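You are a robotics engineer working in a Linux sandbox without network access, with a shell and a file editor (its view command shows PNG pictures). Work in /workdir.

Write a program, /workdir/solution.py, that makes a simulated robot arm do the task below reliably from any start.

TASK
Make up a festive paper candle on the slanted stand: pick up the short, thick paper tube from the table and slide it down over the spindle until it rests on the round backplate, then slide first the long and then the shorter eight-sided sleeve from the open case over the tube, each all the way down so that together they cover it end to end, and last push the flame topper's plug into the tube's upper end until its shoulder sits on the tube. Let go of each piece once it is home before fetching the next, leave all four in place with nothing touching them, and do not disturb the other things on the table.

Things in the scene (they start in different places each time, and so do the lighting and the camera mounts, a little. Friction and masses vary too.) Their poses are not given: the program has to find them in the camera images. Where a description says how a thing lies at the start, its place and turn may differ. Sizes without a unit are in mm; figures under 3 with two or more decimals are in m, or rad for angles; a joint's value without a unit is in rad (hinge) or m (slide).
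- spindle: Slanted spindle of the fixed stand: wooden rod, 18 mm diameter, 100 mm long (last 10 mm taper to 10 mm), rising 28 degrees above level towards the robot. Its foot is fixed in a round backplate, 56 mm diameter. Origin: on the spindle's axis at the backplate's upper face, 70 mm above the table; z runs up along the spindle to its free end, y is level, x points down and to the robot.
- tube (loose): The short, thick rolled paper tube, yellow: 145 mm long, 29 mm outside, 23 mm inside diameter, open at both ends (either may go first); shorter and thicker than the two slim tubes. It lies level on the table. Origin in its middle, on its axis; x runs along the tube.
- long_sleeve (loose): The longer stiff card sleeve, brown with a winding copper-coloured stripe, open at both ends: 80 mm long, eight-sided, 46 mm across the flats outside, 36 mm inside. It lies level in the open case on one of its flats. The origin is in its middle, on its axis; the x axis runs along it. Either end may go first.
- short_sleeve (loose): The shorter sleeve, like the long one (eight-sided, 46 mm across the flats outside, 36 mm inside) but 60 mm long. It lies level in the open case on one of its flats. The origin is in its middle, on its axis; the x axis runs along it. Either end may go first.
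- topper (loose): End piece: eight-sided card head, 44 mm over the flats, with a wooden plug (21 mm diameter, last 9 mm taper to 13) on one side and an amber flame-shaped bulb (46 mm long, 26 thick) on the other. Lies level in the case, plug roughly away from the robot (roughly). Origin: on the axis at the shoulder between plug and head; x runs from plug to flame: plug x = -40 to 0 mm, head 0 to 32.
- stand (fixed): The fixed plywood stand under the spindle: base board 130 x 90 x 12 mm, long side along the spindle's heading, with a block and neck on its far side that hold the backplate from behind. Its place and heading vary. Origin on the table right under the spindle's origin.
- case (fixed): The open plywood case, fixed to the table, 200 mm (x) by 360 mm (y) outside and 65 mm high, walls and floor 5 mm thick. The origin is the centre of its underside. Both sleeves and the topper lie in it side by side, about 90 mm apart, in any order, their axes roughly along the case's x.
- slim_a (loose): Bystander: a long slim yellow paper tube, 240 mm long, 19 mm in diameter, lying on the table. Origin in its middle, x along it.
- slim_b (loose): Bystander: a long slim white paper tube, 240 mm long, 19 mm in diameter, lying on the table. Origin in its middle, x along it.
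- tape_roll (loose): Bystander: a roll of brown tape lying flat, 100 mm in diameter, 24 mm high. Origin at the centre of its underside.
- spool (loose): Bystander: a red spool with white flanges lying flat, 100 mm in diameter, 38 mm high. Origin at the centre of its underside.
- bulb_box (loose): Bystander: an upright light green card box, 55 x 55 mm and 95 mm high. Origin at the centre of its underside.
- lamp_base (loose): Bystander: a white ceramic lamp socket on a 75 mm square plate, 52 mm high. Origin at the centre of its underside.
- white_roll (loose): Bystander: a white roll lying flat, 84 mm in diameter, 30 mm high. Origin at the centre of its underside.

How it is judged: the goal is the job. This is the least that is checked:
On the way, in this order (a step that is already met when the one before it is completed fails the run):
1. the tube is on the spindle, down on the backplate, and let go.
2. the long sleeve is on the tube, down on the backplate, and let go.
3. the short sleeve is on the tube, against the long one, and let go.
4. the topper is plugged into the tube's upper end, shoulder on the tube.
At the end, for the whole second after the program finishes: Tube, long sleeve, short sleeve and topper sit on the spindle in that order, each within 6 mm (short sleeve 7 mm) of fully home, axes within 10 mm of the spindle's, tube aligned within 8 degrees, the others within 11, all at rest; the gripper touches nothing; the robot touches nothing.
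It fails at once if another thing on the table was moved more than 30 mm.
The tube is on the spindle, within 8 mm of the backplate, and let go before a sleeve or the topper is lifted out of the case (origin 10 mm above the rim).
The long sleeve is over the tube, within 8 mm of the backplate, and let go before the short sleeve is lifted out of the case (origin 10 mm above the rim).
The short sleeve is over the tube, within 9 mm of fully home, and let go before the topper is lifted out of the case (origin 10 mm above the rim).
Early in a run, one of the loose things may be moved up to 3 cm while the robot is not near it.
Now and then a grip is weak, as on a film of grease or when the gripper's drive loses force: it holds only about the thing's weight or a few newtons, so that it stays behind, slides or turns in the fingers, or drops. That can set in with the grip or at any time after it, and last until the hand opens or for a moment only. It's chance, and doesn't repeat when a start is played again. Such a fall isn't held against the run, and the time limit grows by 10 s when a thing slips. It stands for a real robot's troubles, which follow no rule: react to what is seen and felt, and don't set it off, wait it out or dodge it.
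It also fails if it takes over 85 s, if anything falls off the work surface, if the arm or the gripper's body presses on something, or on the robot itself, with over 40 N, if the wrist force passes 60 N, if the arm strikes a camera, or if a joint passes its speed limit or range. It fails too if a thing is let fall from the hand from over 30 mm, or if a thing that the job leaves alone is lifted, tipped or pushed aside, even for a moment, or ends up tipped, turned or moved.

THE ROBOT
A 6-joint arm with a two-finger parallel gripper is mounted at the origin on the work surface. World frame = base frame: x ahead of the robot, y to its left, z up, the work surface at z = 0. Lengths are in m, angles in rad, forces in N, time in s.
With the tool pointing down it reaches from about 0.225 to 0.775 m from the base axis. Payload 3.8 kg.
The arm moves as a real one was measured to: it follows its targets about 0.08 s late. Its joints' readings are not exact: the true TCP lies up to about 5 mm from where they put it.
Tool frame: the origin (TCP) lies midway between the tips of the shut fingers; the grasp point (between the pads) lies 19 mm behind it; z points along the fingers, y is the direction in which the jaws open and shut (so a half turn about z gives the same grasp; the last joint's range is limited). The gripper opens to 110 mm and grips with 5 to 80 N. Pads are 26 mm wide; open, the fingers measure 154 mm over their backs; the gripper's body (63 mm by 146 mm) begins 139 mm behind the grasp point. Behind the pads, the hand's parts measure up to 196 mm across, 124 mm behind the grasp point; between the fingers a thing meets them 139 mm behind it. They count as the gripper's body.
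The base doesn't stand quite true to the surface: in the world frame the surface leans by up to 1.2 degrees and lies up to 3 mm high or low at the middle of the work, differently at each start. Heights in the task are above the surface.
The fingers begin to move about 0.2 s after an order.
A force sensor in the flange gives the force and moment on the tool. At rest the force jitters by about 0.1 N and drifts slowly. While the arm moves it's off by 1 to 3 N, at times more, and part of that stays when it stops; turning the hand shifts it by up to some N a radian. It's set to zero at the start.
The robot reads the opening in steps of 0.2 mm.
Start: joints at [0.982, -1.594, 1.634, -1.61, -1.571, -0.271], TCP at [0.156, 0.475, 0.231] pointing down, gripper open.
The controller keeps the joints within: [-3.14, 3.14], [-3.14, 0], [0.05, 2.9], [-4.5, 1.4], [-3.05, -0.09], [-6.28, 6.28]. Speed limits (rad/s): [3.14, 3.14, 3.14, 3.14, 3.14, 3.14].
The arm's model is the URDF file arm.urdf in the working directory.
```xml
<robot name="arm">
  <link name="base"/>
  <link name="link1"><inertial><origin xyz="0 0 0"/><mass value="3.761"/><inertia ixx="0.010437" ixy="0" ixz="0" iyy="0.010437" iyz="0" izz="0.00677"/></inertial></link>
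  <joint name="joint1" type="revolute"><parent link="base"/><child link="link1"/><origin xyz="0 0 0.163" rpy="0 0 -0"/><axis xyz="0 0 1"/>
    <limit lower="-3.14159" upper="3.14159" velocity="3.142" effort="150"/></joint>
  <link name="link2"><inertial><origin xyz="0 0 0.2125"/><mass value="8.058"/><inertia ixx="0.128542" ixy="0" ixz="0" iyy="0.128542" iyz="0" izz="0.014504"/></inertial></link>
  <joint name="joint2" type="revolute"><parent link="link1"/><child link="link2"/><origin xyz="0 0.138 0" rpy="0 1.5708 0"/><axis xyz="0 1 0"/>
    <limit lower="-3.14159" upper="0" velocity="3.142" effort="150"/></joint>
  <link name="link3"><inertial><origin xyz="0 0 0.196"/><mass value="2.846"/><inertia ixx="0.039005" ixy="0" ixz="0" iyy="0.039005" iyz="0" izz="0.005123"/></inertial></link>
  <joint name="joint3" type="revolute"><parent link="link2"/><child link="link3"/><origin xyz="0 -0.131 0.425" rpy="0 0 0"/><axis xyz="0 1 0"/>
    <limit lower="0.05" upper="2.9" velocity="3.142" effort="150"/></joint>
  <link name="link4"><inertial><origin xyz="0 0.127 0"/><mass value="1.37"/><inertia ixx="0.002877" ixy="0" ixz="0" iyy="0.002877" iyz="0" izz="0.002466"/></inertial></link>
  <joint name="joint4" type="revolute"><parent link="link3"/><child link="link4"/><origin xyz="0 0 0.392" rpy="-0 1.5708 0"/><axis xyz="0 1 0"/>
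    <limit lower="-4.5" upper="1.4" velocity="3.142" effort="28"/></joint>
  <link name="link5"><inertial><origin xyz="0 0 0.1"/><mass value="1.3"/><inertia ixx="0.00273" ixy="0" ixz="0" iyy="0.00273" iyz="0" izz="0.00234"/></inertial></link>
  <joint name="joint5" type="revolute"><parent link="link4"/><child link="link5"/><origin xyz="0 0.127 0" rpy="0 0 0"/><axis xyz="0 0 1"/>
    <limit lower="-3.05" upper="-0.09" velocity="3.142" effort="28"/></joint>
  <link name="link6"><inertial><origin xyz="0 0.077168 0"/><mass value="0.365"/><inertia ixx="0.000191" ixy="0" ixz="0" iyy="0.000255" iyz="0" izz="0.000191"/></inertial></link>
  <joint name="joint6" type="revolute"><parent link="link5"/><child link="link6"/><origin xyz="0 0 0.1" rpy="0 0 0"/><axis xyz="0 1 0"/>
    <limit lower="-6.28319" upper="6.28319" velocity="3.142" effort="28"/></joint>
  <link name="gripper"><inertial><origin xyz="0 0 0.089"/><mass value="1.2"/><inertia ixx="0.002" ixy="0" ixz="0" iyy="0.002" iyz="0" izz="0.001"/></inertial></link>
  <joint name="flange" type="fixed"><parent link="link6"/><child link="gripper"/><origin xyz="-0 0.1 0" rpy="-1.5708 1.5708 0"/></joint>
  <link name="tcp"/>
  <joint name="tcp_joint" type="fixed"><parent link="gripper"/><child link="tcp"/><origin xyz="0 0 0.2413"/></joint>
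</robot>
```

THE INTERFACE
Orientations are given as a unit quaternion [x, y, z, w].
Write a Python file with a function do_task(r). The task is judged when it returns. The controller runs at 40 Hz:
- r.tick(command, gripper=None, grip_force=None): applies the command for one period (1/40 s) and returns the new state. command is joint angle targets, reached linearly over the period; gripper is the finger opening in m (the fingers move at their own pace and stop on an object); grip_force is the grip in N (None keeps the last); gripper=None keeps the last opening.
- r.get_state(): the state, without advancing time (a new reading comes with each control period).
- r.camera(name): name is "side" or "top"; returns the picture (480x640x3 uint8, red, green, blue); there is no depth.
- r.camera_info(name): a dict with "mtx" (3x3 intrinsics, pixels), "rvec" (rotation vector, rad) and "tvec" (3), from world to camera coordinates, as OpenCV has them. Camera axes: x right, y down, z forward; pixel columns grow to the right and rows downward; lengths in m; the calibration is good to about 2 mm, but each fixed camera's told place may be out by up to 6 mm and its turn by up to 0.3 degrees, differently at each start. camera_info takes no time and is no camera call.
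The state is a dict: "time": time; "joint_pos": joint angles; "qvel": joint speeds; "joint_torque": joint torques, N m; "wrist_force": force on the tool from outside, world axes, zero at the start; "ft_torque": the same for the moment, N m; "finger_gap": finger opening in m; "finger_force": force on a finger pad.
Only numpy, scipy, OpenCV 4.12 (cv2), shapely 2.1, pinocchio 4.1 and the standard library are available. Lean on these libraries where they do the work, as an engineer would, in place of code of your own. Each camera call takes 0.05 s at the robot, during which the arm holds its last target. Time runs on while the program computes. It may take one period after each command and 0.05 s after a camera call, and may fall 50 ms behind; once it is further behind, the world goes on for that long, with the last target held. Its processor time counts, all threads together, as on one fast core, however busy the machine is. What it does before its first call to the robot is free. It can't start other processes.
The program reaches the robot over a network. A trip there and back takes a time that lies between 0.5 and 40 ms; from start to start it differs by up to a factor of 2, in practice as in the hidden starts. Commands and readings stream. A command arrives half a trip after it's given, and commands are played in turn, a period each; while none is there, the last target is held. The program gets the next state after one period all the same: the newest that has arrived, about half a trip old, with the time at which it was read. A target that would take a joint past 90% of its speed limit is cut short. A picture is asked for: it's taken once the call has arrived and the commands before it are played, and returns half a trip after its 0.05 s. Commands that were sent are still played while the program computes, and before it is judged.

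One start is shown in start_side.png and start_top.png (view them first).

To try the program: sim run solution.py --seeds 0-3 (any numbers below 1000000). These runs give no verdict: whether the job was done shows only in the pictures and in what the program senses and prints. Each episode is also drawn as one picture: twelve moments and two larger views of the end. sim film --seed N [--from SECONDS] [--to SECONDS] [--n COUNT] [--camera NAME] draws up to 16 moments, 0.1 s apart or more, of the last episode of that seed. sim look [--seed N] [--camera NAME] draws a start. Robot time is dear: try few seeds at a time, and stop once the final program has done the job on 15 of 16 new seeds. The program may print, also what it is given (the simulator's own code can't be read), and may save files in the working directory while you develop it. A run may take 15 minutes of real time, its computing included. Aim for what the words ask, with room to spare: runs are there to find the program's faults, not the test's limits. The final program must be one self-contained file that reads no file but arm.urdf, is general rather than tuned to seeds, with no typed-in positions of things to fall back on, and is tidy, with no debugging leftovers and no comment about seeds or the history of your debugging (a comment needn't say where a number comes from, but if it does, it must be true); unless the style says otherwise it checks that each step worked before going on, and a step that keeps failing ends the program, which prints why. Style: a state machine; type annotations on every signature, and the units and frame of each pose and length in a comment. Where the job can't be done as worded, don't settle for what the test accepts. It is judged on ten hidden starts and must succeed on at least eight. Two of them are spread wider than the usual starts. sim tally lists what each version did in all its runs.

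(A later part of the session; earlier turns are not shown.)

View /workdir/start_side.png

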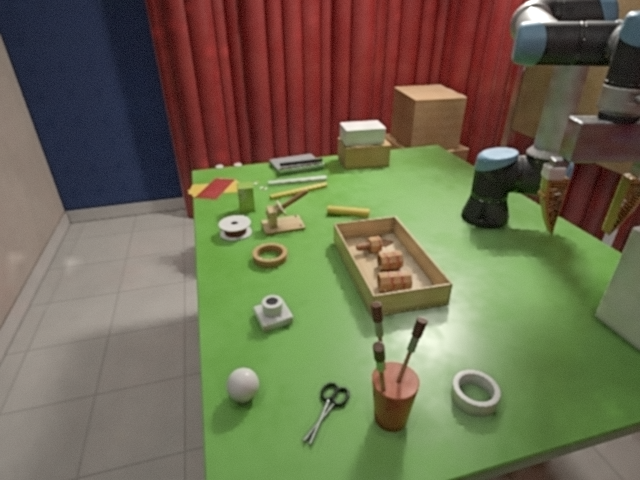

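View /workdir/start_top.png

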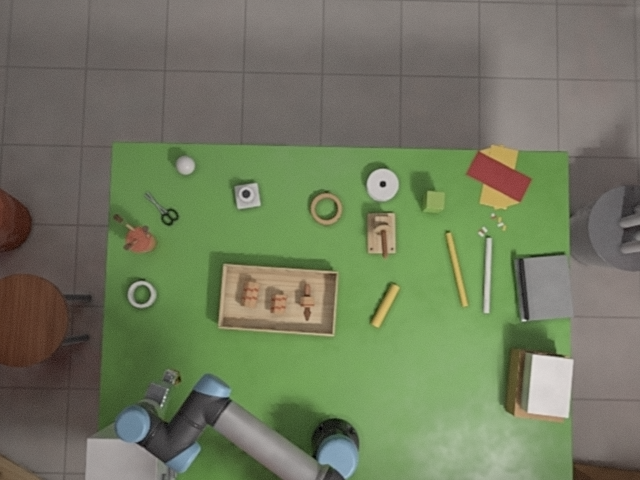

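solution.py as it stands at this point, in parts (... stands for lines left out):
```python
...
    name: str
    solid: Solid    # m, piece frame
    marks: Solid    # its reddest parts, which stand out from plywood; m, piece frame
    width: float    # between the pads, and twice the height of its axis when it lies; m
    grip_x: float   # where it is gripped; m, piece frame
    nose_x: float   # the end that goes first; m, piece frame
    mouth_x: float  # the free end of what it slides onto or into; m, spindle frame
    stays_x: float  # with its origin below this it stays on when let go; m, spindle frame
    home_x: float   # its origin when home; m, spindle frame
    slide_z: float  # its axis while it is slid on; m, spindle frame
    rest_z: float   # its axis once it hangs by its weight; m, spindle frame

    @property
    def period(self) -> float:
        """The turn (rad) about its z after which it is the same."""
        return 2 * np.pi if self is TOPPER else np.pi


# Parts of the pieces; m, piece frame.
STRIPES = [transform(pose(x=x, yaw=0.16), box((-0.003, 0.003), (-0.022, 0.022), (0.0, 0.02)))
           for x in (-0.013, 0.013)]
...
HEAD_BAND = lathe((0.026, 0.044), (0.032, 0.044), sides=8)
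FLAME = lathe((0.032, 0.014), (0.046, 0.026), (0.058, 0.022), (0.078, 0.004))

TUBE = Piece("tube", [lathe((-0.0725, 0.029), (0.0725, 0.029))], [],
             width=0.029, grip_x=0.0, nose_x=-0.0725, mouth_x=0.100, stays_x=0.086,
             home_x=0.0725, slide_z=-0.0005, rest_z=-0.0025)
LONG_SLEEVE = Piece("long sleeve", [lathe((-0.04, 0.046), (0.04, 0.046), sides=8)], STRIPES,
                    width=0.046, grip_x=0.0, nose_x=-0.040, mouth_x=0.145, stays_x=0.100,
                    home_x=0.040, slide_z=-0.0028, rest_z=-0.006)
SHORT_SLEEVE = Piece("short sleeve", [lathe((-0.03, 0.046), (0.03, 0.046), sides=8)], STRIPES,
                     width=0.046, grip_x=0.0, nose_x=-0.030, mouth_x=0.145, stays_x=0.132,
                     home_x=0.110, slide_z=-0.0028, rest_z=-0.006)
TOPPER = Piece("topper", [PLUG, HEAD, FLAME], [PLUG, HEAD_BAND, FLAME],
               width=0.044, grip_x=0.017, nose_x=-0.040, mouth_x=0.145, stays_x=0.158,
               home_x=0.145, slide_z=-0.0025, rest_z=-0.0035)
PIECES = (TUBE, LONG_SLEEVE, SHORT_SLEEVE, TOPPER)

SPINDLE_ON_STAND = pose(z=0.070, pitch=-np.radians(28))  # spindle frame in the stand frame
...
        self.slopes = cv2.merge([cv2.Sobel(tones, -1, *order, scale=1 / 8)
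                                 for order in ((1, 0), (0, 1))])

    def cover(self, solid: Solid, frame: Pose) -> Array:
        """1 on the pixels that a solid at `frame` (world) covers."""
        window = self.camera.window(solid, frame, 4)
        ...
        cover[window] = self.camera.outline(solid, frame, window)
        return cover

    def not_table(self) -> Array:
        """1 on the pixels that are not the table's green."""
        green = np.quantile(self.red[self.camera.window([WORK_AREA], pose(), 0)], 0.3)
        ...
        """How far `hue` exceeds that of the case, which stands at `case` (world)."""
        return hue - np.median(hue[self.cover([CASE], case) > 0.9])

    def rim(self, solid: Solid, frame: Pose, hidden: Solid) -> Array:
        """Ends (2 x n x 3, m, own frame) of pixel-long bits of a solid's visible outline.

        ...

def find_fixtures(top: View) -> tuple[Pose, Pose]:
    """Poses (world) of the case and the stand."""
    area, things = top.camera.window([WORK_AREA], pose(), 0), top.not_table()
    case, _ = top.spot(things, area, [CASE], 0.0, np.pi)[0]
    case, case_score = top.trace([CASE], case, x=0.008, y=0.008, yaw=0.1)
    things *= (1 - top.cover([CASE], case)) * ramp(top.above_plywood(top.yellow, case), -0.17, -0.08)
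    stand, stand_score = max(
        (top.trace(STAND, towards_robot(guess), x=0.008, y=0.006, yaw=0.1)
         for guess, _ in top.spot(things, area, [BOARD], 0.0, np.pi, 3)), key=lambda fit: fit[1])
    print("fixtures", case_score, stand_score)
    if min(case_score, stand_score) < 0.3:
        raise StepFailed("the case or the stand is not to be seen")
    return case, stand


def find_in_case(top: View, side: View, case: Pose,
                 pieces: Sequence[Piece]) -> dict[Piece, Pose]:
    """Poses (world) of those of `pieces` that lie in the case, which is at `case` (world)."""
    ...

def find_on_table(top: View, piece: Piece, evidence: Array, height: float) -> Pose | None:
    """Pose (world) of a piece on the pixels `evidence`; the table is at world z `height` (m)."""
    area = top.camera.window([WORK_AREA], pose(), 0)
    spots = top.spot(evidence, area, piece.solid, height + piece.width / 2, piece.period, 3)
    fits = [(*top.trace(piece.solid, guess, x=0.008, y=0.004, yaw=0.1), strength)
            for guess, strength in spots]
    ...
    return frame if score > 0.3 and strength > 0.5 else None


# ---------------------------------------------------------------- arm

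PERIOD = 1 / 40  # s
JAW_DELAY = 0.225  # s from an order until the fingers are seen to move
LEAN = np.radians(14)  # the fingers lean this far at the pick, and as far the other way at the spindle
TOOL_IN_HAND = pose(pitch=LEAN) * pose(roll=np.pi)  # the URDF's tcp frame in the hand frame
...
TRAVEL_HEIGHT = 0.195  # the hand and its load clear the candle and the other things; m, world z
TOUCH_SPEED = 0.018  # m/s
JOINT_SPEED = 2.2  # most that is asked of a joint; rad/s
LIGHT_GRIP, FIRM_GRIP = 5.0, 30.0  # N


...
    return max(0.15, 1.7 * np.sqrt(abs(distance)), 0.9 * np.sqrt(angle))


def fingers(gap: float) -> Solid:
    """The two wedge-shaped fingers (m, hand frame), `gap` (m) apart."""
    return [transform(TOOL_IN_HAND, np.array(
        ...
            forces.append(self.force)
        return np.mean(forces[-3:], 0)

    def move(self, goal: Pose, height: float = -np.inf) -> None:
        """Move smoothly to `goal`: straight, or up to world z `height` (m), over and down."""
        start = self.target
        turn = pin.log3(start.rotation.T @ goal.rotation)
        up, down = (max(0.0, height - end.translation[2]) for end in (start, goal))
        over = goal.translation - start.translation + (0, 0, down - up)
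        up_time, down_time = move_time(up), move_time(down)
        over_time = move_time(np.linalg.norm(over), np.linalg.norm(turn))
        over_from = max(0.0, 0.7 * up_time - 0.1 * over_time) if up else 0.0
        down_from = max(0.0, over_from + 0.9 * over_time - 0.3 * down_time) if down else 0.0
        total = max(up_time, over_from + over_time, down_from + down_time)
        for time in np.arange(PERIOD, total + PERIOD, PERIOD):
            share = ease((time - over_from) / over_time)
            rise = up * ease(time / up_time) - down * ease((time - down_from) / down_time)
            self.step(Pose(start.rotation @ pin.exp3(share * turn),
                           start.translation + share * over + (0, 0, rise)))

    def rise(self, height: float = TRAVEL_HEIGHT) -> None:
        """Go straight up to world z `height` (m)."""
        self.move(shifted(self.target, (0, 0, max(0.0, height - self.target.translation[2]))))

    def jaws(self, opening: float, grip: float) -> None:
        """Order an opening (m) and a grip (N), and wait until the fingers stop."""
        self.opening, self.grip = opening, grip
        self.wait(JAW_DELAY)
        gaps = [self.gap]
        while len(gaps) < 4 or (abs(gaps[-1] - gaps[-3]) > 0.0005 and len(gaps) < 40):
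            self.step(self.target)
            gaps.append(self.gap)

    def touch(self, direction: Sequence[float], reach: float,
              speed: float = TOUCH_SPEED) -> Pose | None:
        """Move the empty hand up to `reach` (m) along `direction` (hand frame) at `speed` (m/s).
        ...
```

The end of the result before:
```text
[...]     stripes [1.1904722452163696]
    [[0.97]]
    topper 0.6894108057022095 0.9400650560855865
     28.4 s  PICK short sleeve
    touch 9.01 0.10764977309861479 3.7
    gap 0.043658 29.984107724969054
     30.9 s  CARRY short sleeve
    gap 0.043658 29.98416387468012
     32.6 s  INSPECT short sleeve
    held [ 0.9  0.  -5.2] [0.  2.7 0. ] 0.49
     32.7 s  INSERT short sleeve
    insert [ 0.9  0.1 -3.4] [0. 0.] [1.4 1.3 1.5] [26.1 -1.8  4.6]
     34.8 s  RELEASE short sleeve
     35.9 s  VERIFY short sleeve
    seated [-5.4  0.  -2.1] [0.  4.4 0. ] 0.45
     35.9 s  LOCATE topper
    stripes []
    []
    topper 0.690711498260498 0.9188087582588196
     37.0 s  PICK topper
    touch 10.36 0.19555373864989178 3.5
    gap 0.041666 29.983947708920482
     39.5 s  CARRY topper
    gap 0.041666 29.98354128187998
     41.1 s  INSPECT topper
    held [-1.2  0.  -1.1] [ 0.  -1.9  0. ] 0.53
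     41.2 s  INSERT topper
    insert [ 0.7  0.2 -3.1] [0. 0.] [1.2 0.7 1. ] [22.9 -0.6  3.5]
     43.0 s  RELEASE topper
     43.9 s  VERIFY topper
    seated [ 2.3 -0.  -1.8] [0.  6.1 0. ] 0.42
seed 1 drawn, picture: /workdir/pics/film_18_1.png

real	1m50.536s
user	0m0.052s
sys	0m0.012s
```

```bash
cd /workdir; cat > show.py <<'E'
import pickle,sys
from solution import *
rows=[]
for s in sys.argv[1:]:
    d=pickle.load(open(f'data/r{s}.pkl','rb'));j=d['job'];cam=j['side_at_stand'];P={p.name:p for p in PIECES}
    c=cam.project(j['spindle']*np.array([.12,0,0])).astype(int);tiles=[]
    for p in [p for p in d['pics'] if p['by'] in('inspect','verify') and p['name']=='side'][::2]:
        v=cv2.resize(p['im'],None,fx=4,fy=4,interpolation=cv2.INTER_CUBIC);pc=P[p['piece']]
        parts=[transform(p['hand']*p['held'],x) for x in pc.solid]+[transform(p['hand'],x) for x in fingers(p['gap'])] if p['by']=='inspect' else []
        for part in parts: cv2.polylines(v,[cv2.convexHull(((cam.project(part)+.5)*4*16-8).astype(np.int32))],True,(0,0,255),1,cv2.LINE_AA,4)
        tiles.append(v[(c[1]-50)*4:(c[1]+40)*4,(c[0]-60)*4:(c[0]+60)*4])
    while len(tiles)%4: tiles.append(tiles[0]*0)
    rows+=[np.hstack(tiles[i:i+4]) for i in range(0,len(tiles),4)]
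cv2.imwrite('z1.png',np.vstack(rows)[...,::-1])
E
python3 show.py 1
cat > tr.py <<'E'
import pickle,sys
from solution import *
np.set_printoptions(precision=1,suppress=True,linewidth=200,floatmode='fixed',sign=' ')
d=pickle.load(open(f'data/r{sys.argv[1]}.pkl','rb'));t0,t1,k=map(float,sys.argv[2:5])
class R:
    get_state=lambda s:d['log'][0][3]
a=Arm(R());sp=d['job']['spindle']
for q,g,f,s in [l for l in d['log'] if t0<=l[3]['time']<=t1][::int(k)]:
    h=a.forward(s['joint_pos']);print('%.2f'%s['time'],sp.actInv(h).translation*1e3,'z%.1f'%(h.translation[2]*1e3),h.rotation.T@s['wrist_force'],'%.1f %.1f'%(s['finger_gap']*1e3,s['finger_force']))
E
python3 tr.py 1 11.9 16.3 6;python3 tr.py 1 16.3 17.0 2
```

View /workdir/z1.png

```text
11.91 [ 159.4  161.4 -156.8] z13.1 [ 4.7 -0.6 -0.4] 47.0 0.0
12.06 [ 158.1  161.4 -159.2] z10.4 [ 4.7 -0.4 -0.0] 47.0 0.0
12.21 [ 156.8  161.4 -161.5] z7.8 [ 4.6 -1.0  1.3] 47.0 0.8
12.36 [ 157.7  161.5 -159.6] z9.9 [ 4.6 -0.5 -0.1] 47.0 0.0
12.51 [ 157.9  161.4 -159.3] z10.2 [ 4.9 -0.7 -0.4] 40.2 0.0
12.66 [ 157.9  161.4 -159.3] z10.2 [ 5.2 -0.9 -0.2] 25.6 30.0
12.81 [ 160.4  160.9 -155.6] z14.7 [ 4.7 -1.2 -4.5] 26.4 9.9
12.96 [ 178.5  160.9 -123.2] z51.7 [ 3.7 -1.4 -2.8] 26.6 9.4
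13.11 [210.8 161.8 -64.6] z118.6 [ 4.3 -1.9 -0.1] 26.6 9.4
13.26 [237.1 156.5 -14.1] z175.6 [ 6.0  1.4  0.5] 26.6 9.4
13.41 [ 235.8  118.3    8.3] z194.5 [ 6.5  1.8 -1.1] 26.6 9.4
13.56 [ 218.5   56.1   18.7] z195.1 [ 3.8 -0.6  0.1] 26.6 9.4
13.71 [ 204.8   10.5   25.1] z193.9 [ 1.7 -3.7  0.6] 26.6 9.4
13.86 [ 191.1    0.0    7.3] z171.7 [ 1.6 -1.3 -2.0] 26.6 9.4
14.01 [182.6  -0.4  -9.8] z152.7 [ 2.0 -0.4 -2.1] 26.6 9.4
14.32 [182.2  -0.0  -9.9] z152.4 [ 2.8 -1.0 -0.7] 26.6 9.4
14.47 [179.9   0.0  -9.8] z151.3 [ 3.5 -1.3 -1.6] 26.6 9.4
14.62 [172.9  -0.0  -9.9] z147.9 [ 2.2 -1.2 -1.3] 26.6 9.4
14.78 [169.2  -0.0  -9.9] z146.0 [ 2.7 -0.7 -1.6] 26.6 9.4
14.93 [165.9  -0.0  -9.9] z144.4 [ 3.6 -1.1 -1.4] 26.6 9.4
15.07 [162.6  -0.0  -9.9] z142.8 [ 3.1 -0.5 -1.2] 26.6 9.4
15.22 [156.1   0.0  -9.8] z139.7 [ 3.2 -0.8 -2.1] 26.6 9.4
15.38 [144.6   0.0  -9.8] z134.1 [ 2.7  0.2 -1.2] 26.6 9.4
15.53 [132.6  -0.0  -9.9] z128.2 [ 3.3 -1.3 -1.6] 26.6 9.4
15.68 [120.6  -0.0  -9.9] z122.3 [ 3.3 -1.2 -1.5] 26.6 9.4
15.82 [108.6  -0.0  -9.9] z116.4 [ 2.9 -1.2 -2.0] 26.6 9.4
15.97 [96.6 -0.0 -9.9] z110.6 [ 3.6 -0.3 -1.5] 26.6 9.4
16.12 [84.6 -0.0 -9.9] z104.7 [ 3.0 -0.4 -1.9] 26.6 9.4
16.27 [74.7 -0.0 -9.9] z99.9 [ 2.1 -1.5 -1.3] 26.6 9.4
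16.30 [ 73.8  -0.0 -10.0] z99.4 [ 2.5 -1.5 -1.5] 26.6 9.4
16.35 [ 72.6  -0.0 -10.0] z98.7 [ 4.1 -0.5 -1.7] 26.6 9.4
16.40 [ 71.5  -0.0 -10.0] z98.2 [ 4.3 -0.6 -1.2] 26.6 9.4
16.45 [ 70.4  -0.0 -10.0] z97.7 [ 4.0 -0.9 -0.9] 26.6 9.4
16.50 [69.3 -0.0 -9.9] z97.2 [ 4.3 -0.9 -1.2] 26.6 9.4
16.55 [ 68.7   0.0 -10.1] z96.8 [18.7 -2.6  4.0] 24.9 30.0
16.60 [ 68.4   0.1 -10.1] z96.6 [26.9 -3.3  7.0] 24.9 30.0
16.65 [ 68.4   0.1 -10.1] z96.6 [28.5 -3.5  7.2] 24.9 30.0
16.70 [ 68.4   0.1 -10.1] z96.6 [28.8 -3.5  6.4] 24.9 30.0
16.75 [ 68.6   0.2 -10.1] z96.7 [23.3 -2.9  5.7] 24.9 30.0
16.80 [ 68.9   0.1 -10.0] z97.0 [12.9 -1.0  0.1] 24.9 30.0
16.85 [69.0  0.1 -9.9] z97.1 [11.4 -1.0 -0.1] 24.9 30.0
16.90 [ 69.0   0.1 -10.0] z97.1 [11.2 -0.9  0.4] 24.9 30.0
16.95 [ 69.0   0.1 -10.0] z97.0 [ 9.9 -0.8 -0.2] 26.6 6.8
17.00 [68.5  0.0 -9.8] z96.9 [ 3.6 -0.8 -0.7] 37.8 0.0
```

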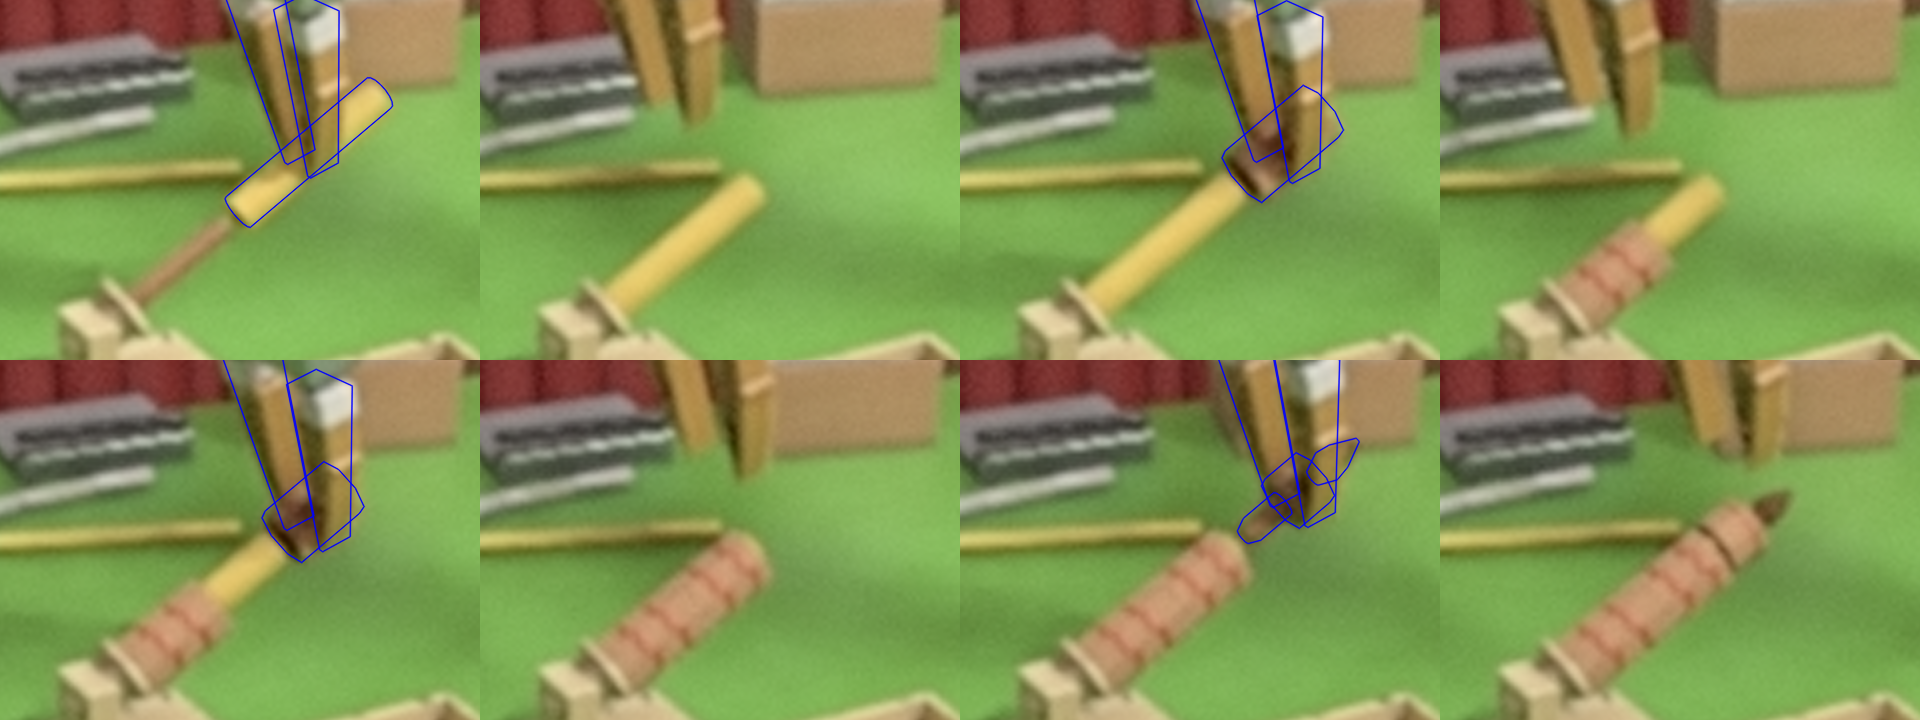

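```bash
cd /workdir; python3 - <<'E'
import re
s=open('solution.py').read()
def cut(a,b,new):
    global s
    i=s.index(a); j=s.index(b,i) if b else len(s); s=s[:i]+new+s[j:]
def rep(a,b):
    global s
    assert a in s,a; s=s.replace(a,b)
cut('    width: float    # between','    @property\n    def period','''    width: float    # between the pads, and twice the height of its axis when it lies; m
    grip_x: float   # where it is gripped; m, piece frame
    nose_x: float   # the end that goes first; m, piece frame
    back_x: float   # the face by which it can be pushed; m, piece frame
    push_gap: float  # the opening that brings the fingertips onto that face; m
    mouth_x: float  # the free end of what it slides onto or into; m, spindle frame
    home_x: float   # its origin when home; m, spindle frame
    slide_z: float  # its axis while it is slid on; m, spindle frame
    rest_z: float   # its axis once it hangs by its weight; m, spindle frame

    @property
    def entry_x(self) -> float:
        """Its origin (m, spindle frame) when its nose reaches the mouth."""
        return self.mouth_x - self.nose_x

''')
cut('TUBE = Piece','PIECES =','''TUBE = Piece("tube", [lathe((-0.0725, 0.029), (0.0725, 0.029))], [],
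             width=0.029, grip_x=0.0, nose_x=-0.0725, back_x=0.0725, push_gap=0.019,
             mouth_x=0.100, home_x=0.0725, slide_z=0.0, rest_z=-0.0025)
LONG_SLEEVE = Piece("long sleeve", [lathe((-0.04, 0.046), (0.04, 0.046), sides=8)], STRIPES,
                    width=0.046, grip_x=0.0, nose_x=-0.040, back_x=0.040, push_gap=0.035,
                    mouth_x=0.145, home_x=0.040, slide_z=-0.0025, rest_z=-0.006)
SHORT_SLEEVE = Piece("short sleeve", [lathe((-0.03, 0.046), (0.03, 0.046), sides=8)], STRIPES,
                     width=0.046, grip_x=0.0, nose_x=-0.030, back_x=0.030, push_gap=0.035,
                     mouth_x=0.145, home_x=0.110, slide_z=-0.0025, rest_z=-0.006)
TOPPER = Piece("topper", [PLUG, HEAD, FLAME], [PLUG, HEAD_BAND, FLAME],
               width=0.044, grip_x=0.018, nose_x=-0.040, back_x=0.032, push_gap=0.033,
               mouth_x=0.145, home_x=0.145, slide_z=-0.0025, rest_z=-0.005)
''')
rep('    print("fixtures", case_score, stand_score)\n','')
rep('''    things *= (1 - top.cover([CASE], case)) * ramp(top.above_plywood(top.yellow, case), -0.17, -0.08)
''','''    things = top.warm_things(case)
''')
rep('''    area, things = top.camera.window([WORK_AREA], pose(), 0), top.not_table()
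    case, _ = top.spot(things,''','''    area = top.camera.window([WORK_AREA], pose(), 0)
    case, _ = top.spot(top.not_table(),''')
rep('''    def rim(self''','''    def warm_things(self, case: Pose) -> Array:
        """1 on yellow and brown pixels outside the case, which stands at `case` (world)."""
        warm = ramp(self.above_plywood(self.yellow, case), -0.17, -0.08)
        return self.not_table() * warm * (1 - self.cover([CASE], case, 1))

    def rim(self''')
cut('    def cover(self','    def not_table','''    def cover(self, solid: Solid, frame: Pose, margin: int = 0) -> Array:
        """1 on the pixels that a solid at `frame` (world) covers, and `margin` pixels around."""
        window = self.camera.window(solid, frame, 4 + margin)
        cover = np.zeros_like(self.red)
        cover[window] = cv2.dilate(self.camera.outline(solid, frame, window),
                                   np.ones((2 * margin + 1, 2 * margin + 1)))
        return cover

''')
cut('def find_in_case','# ---------------------------------------------------------------- arm','''def find_tube(top: View, case: Pose, free: Array) -> Pose | None:
    """Pose (world) of the tube, if it lies on the pixels `free`; the case is at `case` (world)."""
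    yellow = top.not_table() * ramp(top.above_plywood(top.yellow, case), 0.08, 0.2)
    area = top.camera.window([WORK_AREA], pose(), 0)
    height = case.translation[2] + TUBE.width / 2
    beyond_ends = [lathe((end * 0.085, 0.012), (end * 0.105, 0.012)) for end in (-1, 1)]
    fits = []
    for guess, strength in top.spot(yellow * free, area, TUBE.solid, height, TUBE.period, 5):
        frame, score = top.trace(TUBE.solid, guess, x=0.006, y=0.004, yaw=0.1)
        beyond = top.cover(beyond_ends, frame)
        runs_on = (beyond * yellow).sum() / beyond.sum()  # half or more on the slim yellow tube
        fits.append((frame, score + strength - 1.5 * runs_on))
    frame, score = max(fits, key=lambda fit: fit[1])
    return frame if score > 1.0 else None


def find_card_pieces(top: View, side: View, case: Pose, free: Array,
                     pieces: Sequence[Piece]) -> dict[Piece, Pose]:
    """Poses (world) of the topper and of the sleeves among `pieces`, as far as they are seen.

    They are looked for on the pixels `free` of `top`; the case is at `case` (world).
    """
    copper = ramp(top.above_plywood(top.red - 0.45 * top.yellow, case), 0.0, 0.2) * free
    in_case = top.camera.window([CASE], case, 5)
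    anywhere = top.camera.window([WORK_AREA], pose(), 0)
    height = case.translation[2] + CASE_FLOOR + LONG_SLEEVE.width / 2

    def fit(piece: Piece, guess: Pose) -> tuple[Pose, float]:
        frame, score = top.trace(piece.solid, guess, x=0.012, y=0.004, yaw=0.15)
        return frame, score + side.trace(piece.solid, frame, x=0.006, z=0.006)[1]

    def fit_topper(evidence: Array, area: Window, solid: Solid, least: float) -> Pose | None:
        guess, strength = top.spot(evidence, area, solid, height, TOPPER.period)[0]
        frame, score = max(fit(TOPPER, guess), fit(TOPPER, guess * pose(x=0.036, yaw=np.pi)),
                           key=lambda result: result[1])
        return frame if strength > least and score > 0.5 else None

    sleeves = [piece for piece in pieces if piece.marks is STRIPES]
    guesses: list[Pose] = []
    for area in (in_case, anywhere):
        if len(guesses) < len(sleeves):
            spots = top.spot(copper, area, STRIPES, height, np.pi, len(sleeves))
            guesses = [guess for guess, strength in spots if strength > 0.6]
    fits = [{piece: fit(piece, guess) for piece in sleeves} for guess in guesses]
    names = max(permutations(sleeves, len(fits)),
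                key=lambda order: sum(each[piece][1] for each, piece in zip(fits, order)))
    found = {piece: each[piece][0] for each, piece in zip(fits, names)}
    for piece, frame in found.items():
        free = free * (1 - top.cover(piece.solid, frame, 2))
    topper = fit_topper(copper * free, in_case, TOPPER.marks, 0.2)
    if topper is None:
        topper = fit_topper(top.warm_things(case) * free, anywhere, TOPPER.solid, 0.6)
    return found if topper is None else {**found, TOPPER: topper}


''')
rep("LIGHT_GRIP, FIRM_GRIP = 5.0, 30.0","LIGHT_GRIP, FIRM_GRIP = 5.0, 22.0")
cut('    def move(self','    def jaws','''    def move(self, goal: Pose, height: float = -np.inf) -> None:
        """Move smoothly to `goal`: straight, or by way of world z `height` (m).

        The way up and the way down then run along the fingers.
        """
        start = self.target
        up, down = (finger_line(end) * max(0.0, height - end.translation[2])
                    for end in (start, goal))
        over = goal.translation + down - start.translation - up
        turn = pin.log3(start.rotation.T @ goal.rotation)
        up_time, down_time = move_time(np.linalg.norm(up)), move_time(np.linalg.norm(down))
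        over_time = move_time(np.linalg.norm(over), np.linalg.norm(turn))
        over_from = max(0.0, 0.7 * up_time - 0.1 * over_time) if up.any() else 0.0
        down_from = max(0.0, over_from + 0.9 * over_time - 0.3 * down_time) if down.any() else 0.0
        total = max(up_time, over_from + over_time, down_from + down_time)
        for time in np.arange(PERIOD, total + PERIOD, PERIOD):
            share = ease((time - over_from) / over_time)
            lift = up * ease(time / up_time) - down * ease((time - down_from) / down_time)
            self.step(Pose(start.rotation @ pin.exp3(share * turn),
                           start.translation + share * over + lift))

    def rise(self) -> None:
        """Draw back along the fingers to the travel height."""
        lack = max(0.0, TRAVEL_HEIGHT - self.target.translation[2])
        self.move(shifted(self.target, finger_line(self.target) * lack))

''')
rep('''def fingers(gap''','''def finger_line(hand: Pose) -> Array:
    """The way (m, world) back along the fingers of a hand at `hand` (world) per metre of rise."""
    along = (hand * TOOL_IN_HAND).rotation[:, 2]
    return along / along[2]


def fingers(gap''')
cut('    def touch(self',None,'''    def touch(self, direction: Sequence[float], reach: float, load: float = 0.15,
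              speed: float = TOUCH_SPEED) -> Pose | None:
        """Move the empty hand along `direction` (hand frame) until a pad feels `load` (N).

        Goes up to `reach` (m) at `speed` (m/s). Gives the pose at which the load began to
        rise, and heads back there; None if nothing was met.
        """
        start, way = self.target, self.target.rotation @ np.array(direction, float)
        rest = self.force
        for distance in np.arange(speed * PERIOD, reach + speed * ARM_DELAY, speed * PERIOD):
            self.step(shifted(start, way * min(distance, reach)))
            if self.state["finger_force"] > load or (rest - self.force) @ way > 8.0:
                break
        else:
            return None
        met, depths, loads = self.hand, [], []
        for _ in range(3):
            depths.append((self.hand.translation - met.translation) @ way)
            loads.append(self.state["finger_force"])
            self.step(shifted(start, way * ((met.translation - start.translation) @ way)))
        softness = (depths[-1] - depths[0]) / max(loads[-1] - loads[0], 0.1)  # m/N
        return shifted(met, -way * loads[0] * np.clip(softness, 0.0, 0.001))


# ---------------------------------------------------------------- the job

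FINGER_ROOM = 0.009  # between an open finger and the piece; m
PAD_GIVE = 0.002  # how much less than a thing's width the opening reads in a grip; m
TIP_LIFT = 0.002  # of the fingertips off the surface while gripping; m
STAND_OFF = 0.014  # of a piece's nose from the mouth before it is slid on; m
HOME_TOLERANCE = 0.003  # m along the spindle
SLIDE_SPEED = 0.05  # m/s
SEAT_FORCE = 6.0  # N
MAX_TRIES = 5  # of one step for one piece


class State(Enum):
    """The steps of the job."""
    SURVEY = auto()
    PROBE = auto()
    LOCATE = auto()
    PICK = auto()
    CARRY = auto()
    INSPECT = auto()
    INSERT = auto()
    VERIFY = auto()
    SET_DOWN = auto()
    DONE = auto()


class Job:
    """The state machine. Each step is a method that checks its work and names the next state."""

    def __init__(self, robot: Any) -> None:
        self.robot = robot
        self.arm = Arm(robot)
        self.top = Camera.of(robot, "top")
        self.side_at_stand = self.side_at_case = Camera.of(robot, "side")  # corrected per place
        self.first_top, self.first_side = self.look(self.top), self.look(self.side_at_stand)
        self.todo = list(PIECES)
        self.case = self.spindle = pose()  # world; set by the survey and the probing
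        self.table_points: list[Array] = []  # felt points of the table; m, world
        self.lying: dict[Piece, Pose] = {}  # where the pieces were last seen; world
        self.picked_at = pose()  # the hand at the last pick; world
        self.held = pose()  # the gripped piece; hand frame
        self.felt_home = False  # whether the last insertion stopped at the right depth
        self.blocked = 0  # insertions of this piece that stopped at the mouth
        self.unseen = 0  # looks in a row that did not show this piece

    @property
    def piece(self) -> Piece:
        """The piece that is being worked on."""
        return self.todo[0]

    def run(self) -> None:
        """Step through the states until the candle is made; raises StepFailed otherwise."""
        steps: dict[State, Callable[[], State]] = {
            State.SURVEY: self.survey, State.PROBE: self.probe, State.LOCATE: self.locate,
            State.PICK: self.pick, State.CARRY: self.carry, State.INSPECT: self.inspect,
            State.INSERT: self.insert, State.VERIFY: self.verify, State.SET_DOWN: self.set_down}
        state, tries = State.SURVEY, Counter()
        while state is not State.DONE:
            tries[state, self.piece] += 1
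            if tries[state, self.piece] > MAX_TRIES:
                raise StepFailed(f"the {self.piece.name} is not home after "
                                 f"{MAX_TRIES} tries at {state.name}")
            state = steps[state]()

    # ------------------------------------------------------------ helpers

    def report(self, news: str) -> None:
        """Print what became of the current piece."""
        print(f"{self.arm.state['time']:5.1f} s  {self.piece.name}: {news}")

    def look(self, camera: Camera) -> View:
        """The mean of two pictures."""
        return View(camera, np.mean([self.robot.camera(camera.name) for _ in range(2)], 0))

    def on_table(self, seen: Pose, height: float) -> Pose:
        """Pose (world) of a thing seen from above at `seen` (world), `height` (m) off the table."""
        middle = np.mean(self.table_points, 0)
        spread = self.table_points - middle
        slope = np.linalg.solve(spread[:, :2].T @ spread[:, :2] + 0.03 ** 2 * np.eye(2),
                                spread[:, :2].T @ spread[:, 2])
        z = middle[2] + slope @ (seen.translation - middle)[:2] + height
        place = self.top.point_at(self.top.project(seen.translation), z)
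        return pose(*place, roll=slope[1], pitch=-slope[0]) * pose(yaw=heading(seen))

    def holding(self) -> bool:
        """Whether the fingers are as far apart as the piece is wide."""
        return abs(self.arm.gap + PAD_GIVE - self.piece.width) < 0.004

    def hand_for(self, x: float, aside: Sequence[float] = (0.0, 0.0)) -> Pose:
        """Hand pose (world) with the held piece at `x`, `aside` (y, z) of its line; m, spindle frame."""
        return self.spindle * pose(x, aside[0], aside[1] + self.piece.slide_z) * self.held.inverse()

    def pinch(self) -> Array:
        """Centre the jaws on the spindle, then open them a little; gives the TCP (m, world)."""
        arm = self.arm
        arm.jaws(0.0, LIGHT_GRIP)
        for _ in range(6):
            pushed = arm.target.actInv(arm.hand).translation[1]  # the arm yields to the pinch
            slack = (arm.gap + PAD_GIVE - SPINDLE_WIDTH) / 2
            if slack < -0.003:
                break
            if slack < 0.0007 and abs(pushed) < 0.0003:
                centre = arm.hand.translation.copy()
                arm.opening = SPINDLE_WIDTH + 0.008
                arm.wait(JAW_DELAY)
                return centre
            arm.move(arm.target * pose(y=pushed + np.sign(pushed) * max(slack, 0.0)))
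            arm.wait(ARM_DELAY)
        raise StepFailed("the fingers do not find the spindle between them")

    def feel(self, direction: Sequence[float], reach: float, corner: Array) -> Array:
        """Touch the stand within `reach` (m) along `direction` (hand frame) and back off.

        Gives the point (m, world) at which `corner` (m, hand frame) met it.
        """
        contact = self.arm.touch(direction, reach)
        if contact is None:
            raise StepFailed("the fingertips do not meet the stand where it was seen")
        self.arm.move(self.arm.target * pose(*(-0.004 * np.array(direction))))
        return contact * corner

    def slide(self, aside: Array) -> tuple[float, bool]:
        """Slide the held piece down its line, from `aside` (y, z; m, spindle frame) of it.

        Yields to sideways forces. Gives the x (m, spindle frame) that its origin has reached
        if it has not slipped, and whether something stopped it.
        """
        arm, piece = self.arm, self.piece
        rest = arm.wait(3 * PERIOD)
        x, speed, stopped = piece.entry_x + STAND_OFF, 0.0, False
        while x > piece.home_x - 0.009 and self.holding() and not stopped:
            careful = abs(x - piece.entry_x + 0.002) < 0.009 or x < piece.home_x + 0.007
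            speed += np.clip((TOUCH_SPEED if careful else SLIDE_SPEED) - speed, -0.01, 0.006)
            x -= speed * PERIOD
            arm.step(self.hand_for(x, aside))
            force = self.spindle.rotation.T @ (arm.force - rest)
            aside = aside + 0.0007 * PERIOD * (force[1:] - np.clip(force[1:], -2.0, 2.0))
            stopped = force[0] > SEAT_FORCE or np.linalg.norm(force) > 3 * SEAT_FORCE
        reached = self.spindle.actInv(arm.hand * self.held).translation[0]
        arm.step(self.hand_for(reached, aside))
        return reached, stopped

    # ------------------------------------------------------------ states

    def survey(self) -> State:
        """Find the case, the stand and the tube in the first top picture."""
        self.case, stand = find_fixtures(self.first_top)
        self.spindle = stand * SPINDLE_ON_STAND
        tube = find_tube(self.first_top, self.case, np.ones_like(self.first_top.red))
        self.lying[TUBE] = stand if tube is None else tube
        return State.PROBE

    def probe(self) -> State:
        """Measure the spindle by touch, and correct the cameras by it.

        Two pinches give its heading, two touches on top its slope, one on the backplate its foot.
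        """
        arm, seen = self.arm, self.spindle
        arm.opening = 0.075
        arm.move(seen * pose(x=0.038, z=-0.017), TRAVEL_HEIGHT)
        low = seen.actInv(self.pinch())
        arm.move(arm.target * pose(x=0.036))
        high = seen.actInv(self.pinch())
        frame = seen * pose(*low[:2], yaw=np.arctan2(high[1] - low[1], high[0] - low[0]))

        arm.move(frame * pose(x=0.024, z=0.031))
        arm.jaws(0.002, FIRM_GRIP)
        high = frame.actInv(self.feel((0, 0, -1), 0.04, HEEL))
        arm.move(arm.target * pose(x=-0.03))
        low = frame.actInv(self.feel((0, 0, -1), 0.01, HEEL))
        frame = frame * pose(x=low[0], z=low[2] - SPINDLE_WIDTH / 2,
                             pitch=-np.arctan2(high[2] - low[2], high[0] - low[0]))
        foot = frame.actInv(self.feel((-1, 0, 0), 0.045, TOE))
        self.spindle = frame * pose(x=foot[0])
        if np.linalg.norm(pin.log3(seen.actInv(self.spindle).rotation)) > np.radians(3):
            self.spindle = Pose(seen.rotation, self.spindle.translation)
            self.case = shifted(self.case, self.spindle.translation - seen.translation)
            self.top = self.top.corrected(seen, self.spindle)
            return State.PROBE

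        stand = self.spindle * SPINDLE_ON_STAND.inverse()
        self.table_points = [stand * np.array([x, 0.0, 0.0]) for x in (0.0, 0.05)]
        self.top = self.top.corrected(seen, self.spindle)
        self.case = shifted(self.case, self.spindle.translation - seen.translation)
        from_side, _ = self.first_side.trace(STAND, stand, x=0.024, z=0.024)
        self.side_at_stand = self.first_side.camera.corrected(from_side, stand)
        from_side, _ = self.first_side.trace([CASE], self.case, x=0.024, z=0.03)
        from_side, _ = self.first_side.trace([CASE], from_side, x=0.004, y=0.01, z=0.006)
        self.side_at_case = self.first_side.camera.corrected(from_side, self.case)
        return State.LOCATE

    def locate(self) -> State:
        """Take the arm out of the view, short of the piece, and see where the piece lies now."""
        arm, piece = self.arm, self.piece
        x, y, _ = self.lying.get(piece, self.case).translation
        bearing, radius = np.arctan2(y, x), max(LOOK_RADIUS, np.hypot(x, y) - 0.17)
        if self.unseen:
            bearing, radius = (-0.9, 0.9)[self.unseen % 2], LOOK_RADIUS
        arm.opening = piece.width + 2 * FINGER_ROOM
        arm.move(pose(radius * np.cos(bearing), radius * np.sin(bearing), TRAVEL_HEIGHT,
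                      yaw=np.pi + bearing / 2), TRAVEL_HEIGHT)
        top = self.look(self.top)
        candle = [SPINDLE] + [part + (done.home_x, 0, done.rest_z)
                              for done in PIECES if done not in self.todo for part in done.solid]
        free = 1 - np.maximum(top.cover(candle, self.spindle, 2),
                              top.cover(fingers(arm.gap), arm.target, 3))
        if piece is TUBE:
            tube = find_tube(top, self.case, free)
            found = {} if tube is None else {TUBE: tube}
        else:
            changed = cv2.dilate(ramp(top.red - self.first_top.red, 0.08, 0.12), np.ones((7, 7)))
            free *= np.maximum(changed, top.cover([CASE], self.case))
            found = find_card_pieces(top, self.look(self.side_at_case), self.case, free, self.todo)
        self.lying.update(found)
        if piece not in found:
            self.unseen += 1
            self.report("not seen")
            return State.LOCATE
        self.unseen = 0
        return State.PICK

    def pick(self) -> State:
        """Straddle the piece, touch the surface it lies on, lift the tips a little and grip."""
        arm, piece = self.arm, self.piece
        in_case = np.all(np.abs(self.case.actInv(self.lying[piece]).translation[:2]) < CASE[-1, :2])
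        floor = CASE_FLOOR if in_case else 0.0
        lying = self.on_table(self.lying[piece], floor + piece.width / 2)
        if piece is not TOPPER:
            lying = towards_robot(lying)
        depth = piece.width / 2 - TIP_LIFT + HEEL[2]
        grasp = pose(x=piece.grip_x - depth * np.tan(LEAN), z=-depth)  # the hand; piece frame
        arm.move(lying * grasp * pose(z=0.008), TRAVEL_HEIGHT)
        contact = arm.touch((0, 0, -1), 0.025)
        if contact is None:
            raise StepFailed(f"the fingertips meet no surface beside the {piece.name}")
        self.table_points.append(contact * HEEL - (0, 0, floor))
        self.picked_at = Pose(lying.rotation, contact.translation) * pose(z=TIP_LIFT)
        self.held = grasp.inverse()
        arm.step(self.picked_at)
        arm.jaws(0.0, FIRM_GRIP)
        if self.holding():
            return State.CARRY
        self.report("the grip missed")
        arm.jaws(piece.width + 2 * FINGER_ROOM, FIRM_GRIP)
        return State.LOCATE

    def carry(self) -> State:
        """Bring the piece in line with the spindle, just short of the mouth."""
        self.arm.move(self.hand_for(self.piece.entry_x + STAND_OFF), TRAVEL_HEIGHT)
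        self.arm.wait(ARM_DELAY)
        if self.holding():
            return State.INSPECT
        self.report("slipped out of the fingers")
        return State.LOCATE

    def inspect(self) -> State:
        """See from the side whether the piece has slid or turned in the fingers."""
        side, hand = self.look(self.side_at_stand), self.arm.target
        hidden = [transform(hand, finger) for finger in fingers(self.arm.gap)]
        solid, expected = self.piece.solid, hand * self.held
        _, in_place = side.trace(solid, expected, hidden, x=0.006, z=0.004, pitch=0.05)
        if in_place < 0.4:
            _, elsewhere = side.trace(solid, expected, hidden, x=0.01, z=0.014, pitch=0.9)
            if elsewhere > in_place + 0.15 or in_place < 0.12:
                self.report("has shifted in the fingers")
                return State.SET_DOWN
        return State.INSERT

    def insert(self) -> State:
        """Slide the piece on until it stops, and let go if it is well past the mouth."""
        arm, piece = self.arm, self.piece
        aside = np.array(AIMS[self.blocked])
        arm.move(self.hand_for(piece.entry_x + STAND_OFF, aside))
        reached, stopped = self.slide(aside)
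        if stopped and self.holding() and reached > (piece.entry_x + 2 * piece.home_x) / 3:
            self.report(f"stopped {1000 * (reached - piece.home_x):.0f} mm short of home")
            self.blocked += 1
            arm.move(arm.target * pose(x=piece.entry_x + 2 * STAND_OFF - reached))
            return State.SET_DOWN
        self.felt_home = stopped and abs(reached - piece.home_x) < 0.004
        arm.jaws(piece.width + 2 * FINGER_ROOM, FIRM_GRIP)
        if reached > piece.entry_x:
            self.report("slipped out of the fingers")
            return State.LOCATE
        return State.VERIFY

    def verify(self) -> State:
        """Feel for the piece's back with the fingertips, which push it on if it stayed behind."""
        arm, piece = self.arm, self.piece
        back = piece.home_x + piece.back_x  # where its back belongs; m, spindle frame
        near = 0.008
        start = near if self.felt_home else near + piece.entry_x - piece.home_x
        arm.move(self.spindle * pose(x=back + start, z=piece.rest_z - 0.008) * pose(*-TOE))
        arm.jaws(piece.push_gap, LIGHT_GRIP)
        contact = arm.hand if arm.gap > piece.push_gap + 0.003 else None
        if contact is None and not self.felt_home:
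            contact = arm.touch((-1, 0, 0), start - near, PUSH_LOAD, 2 * TOUCH_SPEED)
        if contact is None:
            contact = arm.touch((-1, 0, 0), near + 0.006, PUSH_LOAD)
        arm.opening = piece.width + 2 * FINGER_ROOM
        arm.move(arm.target * pose(x=0.004))
        arm.wait(JAW_DELAY)
        if contact is None:
            self.report("is not on the spindle")
            return State.LOCATE
        short = self.spindle.actInv(contact * TOE)[0] - back
        self.report(f"felt {1000 * short:+.1f} mm from home")
        if short > HOME_TOLERANCE:
            self.felt_home = False
            return State.VERIFY
        self.todo.pop(0)
        self.blocked = 0
        if self.todo:
            return State.LOCATE
        arm.move(shifted(arm.target, finger_line(arm.target) * 0.09))
        return State.DONE

    def set_down(self) -> State:
        """Lay the piece back where it was picked, held so lightly that it settles level."""
        arm, height = self.arm, -self.piece.nose_x
        if self.holding():
            arm.move(self.picked_at * pose(z=height), TRAVEL_HEIGHT + 0.03)
            arm.grip = LIGHT_GRIP
            rest = arm.wait(ARM_DELAY)
            for z in np.arange(height, 0.0, -2 * TOUCH_SPEED * PERIOD):
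                arm.step(self.picked_at * pose(z=z))
                if np.linalg.norm(arm.force - rest) > 3 * SEAT_FORCE or not self.holding():
                    break
            arm.jaws(self.piece.width + 2 * FINGER_ROOM, LIGHT_GRIP)
        return State.LOCATE


def do_task(r: Any) -> None:
    """Make the candle with the robot `r`, or print why that failed."""
    try:
        Job(r).run()
    except StepFailed as reason:
        print(f"Stopped: {reason}")
    else:
        print("The candle is made.")
''')
rep('JAW_DELAY = 0.225','ARM_DELAY = 0.125  # s until the arm is seen to have followed its target\nJAW_DELAY = 0.225')
rep('MAX_TRIES = 5  # of one step for one piece\n','''PUSH_LOAD = 1.5  # on a pad, more than it takes to push a loose piece along; N
LOOK_RADIUS = 0.35  # the hand waits no nearer than this to the base axis; m
MAX_TRIES = 5  # of one step for one piece
# Where to aim (y, z; m, spindle frame) after so many stops at the mouth. The first stop is
# put down to a slip, which a new grip cures.
AIMS = ((0.0, 0.0), (0.0, 0.0), (0.0, -0.003), (0.0025, 0.0015), (-0.0025, 0.0015))
''')
cut('    def rise(self','    def jaws','')
open('solution.py','w').write(s)
E
rm a.py b.py
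cat > dev.py <<'E'
import sys,pickle,os; sys.path.insert(0,'/workdir')
import numpy as np, solution as S
from solution import *
TAG='last';OPT={}
def dd(d): return f"{(d.translation*1e3).round(1)} {np.degrees(pin.rpy.matrixToRpy(d.rotation)).round(1)}"
class Rec:
    def __init__(s,r): s.r=r;s.log=[];s.pics=[];s.job=None;s.cur=None;s.t0=0;s.inj=[]
    def get_state(s): return s.r.get_state()
    def camera_info(s,n): return s.r.camera_info(n)
    def tick(s,q,g=None,f=None):
        t=s.job.arm.state['time']
        for a,b,w in s.inj:
            if a<=t<b: g=w
        st=s.r.tick(q,g,f);s.log.append((np.array(q),g,f,st));return st
    def camera(s,n):
        im=s.r.camera(n);j=s.job
        s.pics.append(dict(name=n,im=im,by='init') if j is None else dict(name=n,im=im,t=j.arm.state['time'],by=s.cur,piece=j.piece.name,hand=j.arm.target.copy(),gap=j.arm.gap,held=j.held));return im
def do_task(r):
    rec=Rec(r);rec.job=j=Job(rec);arm=j.arm
    tr=View.trace
    def trace(self,solid,guess,hidden=(),**k):
        f,s=tr(self,solid,guess,hidden,**k)
        if rec.cur=='inspect': print('      seen',dd(guess.actInv(f)),round(s,2))
        return f,s
    View.trace=trace
    sl=j.slide
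    def slide(a):
        if OPT.get('wiggle'):
            x=j.piece.entry_x-.016;rest=arm.wait(.1)
            for v in np.arange(j.piece.entry_x+STAND_OFF,x,-.0006): arm.step(j.hand_for(v))
            out=[]
            for w in ((1,0),(-1,0),(0,1),(0,-1)):
                w=np.array(w);rest=arm.wait(.25)
                for d in np.arange(0,.014,.0003):
                    arm.step(j.hand_for(x,w*d))
                    if -(j.spindle.rotation.T@(arm.force-rest))[1:]@w>2.5:break
                out.append((j.spindle.actInv(arm.hand*j.held).translation[1:]-(0,j.piece.slide_z))@abs(w)*1e3);arm.move(j.hand_for(x))
            print('      wiggle',np.round(out,1));arm.move(j.hand_for(j.piece.entry_x+STAND_OFF));arm.wait(.2)
        n=len(rec.log);x,st=sl(a);F=np.array([l[3]['wrist_force'] for l in rec.log[n:]]);F=(F-F[:3].mean(0))@j.spindle.rotation
        print('      slide',round((x-j.piece.home_x)*1e3,1),st,abs(F[:max(1,len(F)-8)]).max(0).round(1));return x,st
    j.slide=slide
    def wrap(name):
        f=getattr(j,name)
        def g():
            rec.cur=name;t=arm.state['time'];p=j.piece;n=len(rec.log);seen=j.spindle
            inj=OPT.pop((name,p.name),None)
            if callable(inj): inj(j)
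            elif inj: rec.inj.append((t+inj[0],t+inj[0]+inj[1],p.width+inj[2]))
            out=f();msg=''
            if name=='probe': msg=dd(seen.actInv(j.spindle))
            if name=='pick': msg=f'{j.lying[p].translation.round(3)} {np.degrees(heading(j.picked_at)):.0f} z={j.table_points[-1][2]*1e3:.1f} gap={arm.gap*1e3:.1f}'
            ff=[l[3]['finger_force'] for l in rec.log[n:] if l[1]==0]
            if name in('carry','insert') and ff and min(ff)<FIRM_GRIP-3: msg=f'WEAK {min(ff):.1f}'
            F=[np.linalg.norm(l[3]['wrist_force']-rec.log[n][3]['wrist_force']) for l in rec.log[n:]]
            if F and max(F)>(25 if name=='insert' else 15): msg+=f' F={max(F):.0f}'
            if msg or name=='set_down': print(f'   {t:.1f} {name} {p.name} {msg}')
            return out
        setattr(j,name,g)
    for s in State:
        if s is not State.DONE: wrap(s.name.lower())
    try: j.run();print('DONE')
    except StepFailed as e: print('Stopped:',e)
    finally:
        pickle.dump(dict(log=rec.log,pics=rec.pics,info={n:r.camera_info(n) for n in('top','side')},job={k:v for k,v in vars(j).items() if isinstance(v,(S.Pose,S.Camera))}),open(f'data/r{TAG}.pkl','wb'))
E
cat > run.sh <<'E'
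#!/bin/bash
# usage: [O='{...}'] run.sh seeds...
O=${O:-"{}"}
for s in "$@"; do ( (cat dev.py; echo "TAG='$s';OPT=$O") > dev_$s.py; sim run dev_$s.py --seeds $s 2>&1| grep -v '^1 run\|printed:' | sed 's/(forces smoothed.*limit)//' > out_$s.txt; rm dev_$s.py ) & done; wait
for s in "$@"; do cat out_$s.txt; rm out_$s.txt; done
E
time O="{'wiggle':1}" ./run.sh 0 13
```

```text
seed 0: ran (85.83 s, 1.01 s of it while the program computed)
  peaks : {'wrist_N': 12.57, 'joint_speed': 0.66}
       0.0 probe tube [5.8 3.1 1.2] [-0.   0.5  0. ] F=18
       10.6 pick tube [ 0.473 -0.351  0.018] 164 z=0.7 gap=25.7
          seen [-5.2  0.   0.9] [ 0.  -0.7  0. ] 0.61
          wiggle [ 2.8 -3.8  7.5 -4.9]
          slide 4.2 True [1.9 1.3 1.4]
     29.6 s  tube: felt -0.4 mm from home
       30.9 pick long sleeve [0.5   0.502 0.032] 177 z=10.8 gap=44.5
          seen [-0. -0.  2.] [ 0.  -2.5  0. ] 0.6
          wiggle [10.  -7.8 12.5 -6.5]
          slide 0.3 True [1.4 1.1 1.2]
     49.8 s  long sleeve: felt -0.4 mm from home
       51.2 pick short sleeve [0.505 0.404 0.032] -176 z=9.1 gap=44.2
       53.9 carry short sleeve WEAK 5.4
          seen [-1.3 -0.  -2. ] [ 0.  -3.2  0. ] 0.6
          wiggle [ 4.9 -5.7 12.5 -2.1]
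          slide 1.8 True [1.9 0.8 1.9]
     67.3 s  short sleeve: felt -0.9 mm from home
       68.5 pick topper [0.512 0.318 0.032] -172 z=7.5 gap=42.2
       71.1 carry topper WEAK 4.0
          seen [ 0.2 -0.   0.2] [ 0.  -5.6  0. ] 0.44
          wiggle [ 4.6 -6.  12.4 -3.5]
          slide 0.8 True [2.9 0.8 3. ]
     84.0 s  topper: felt -0.5 mm from home
    DONE
seed 0 drawn, picture: /workdir/pics/film_19_0.png
seed 13: ran (79.65 s, 0.89 s of it while the program computed)
  peaks : {'wrist_N': 11.51, 'joint_speed': 0.63}
       0.0 probe tube [14.   8.6 -3.6] [ 0.  -0.4 -0.2] F=16
       9.6 pick tube [ 0.546 -0.301  0.018] -155 z=2.0 gap=25.7
          seen [-2.9 -0.  -0.5] [0. 0. 0.] 0.67
          wiggle [ 2.7 -3.5  6.5 -5.3]
          slide 2.6 True [1.6 1.2 0.9]
     25.8 s  tube: felt -0.4 mm from home
       26.8 pick long sleeve [0.461 0.334 0.031] -177 z=5.8 gap=44.5
          seen [-2.5  0.  -0.2] [ 0.  -0.3  0. ] 0.6
          wiggle [10.4 -6.8 12.5 -4.8]
          slide 3.9 True [1.9 0.9 1.5]
     44.7 s  long sleeve: felt -0.6 mm from home
       45.8 pick short sleeve [0.497 0.422 0.031] 174 z=6.3 gap=44.2
          seen [-1.6  0.  -1.2] [-0.   2.9  0. ] 0.57
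          wiggle [ 8.  -8.  12.2 -4.8]
          slide 3.0 True [2.1 1.  1.5]
     62.1 s  short sleeve: felt -0.5 mm from home
       63.1 pick topper [0.488 0.243 0.031] 178 z=4.9 gap=42.0
          seen [-2.9 -0.  -0. ] [0. 0. 0.] 0.51
          wiggle [ 4.4 -4.7 11.2 -2.6]
          slide 2.9 True [1.8 0.7 1.2]
     77.7 s  topper: felt -0.1 mm from home
    DONE
seed 13 drawn, picture: /workdir/pics/film_20_13.png

real	2m52.308s
user	0m0.101s
sys	0m0.036s
```

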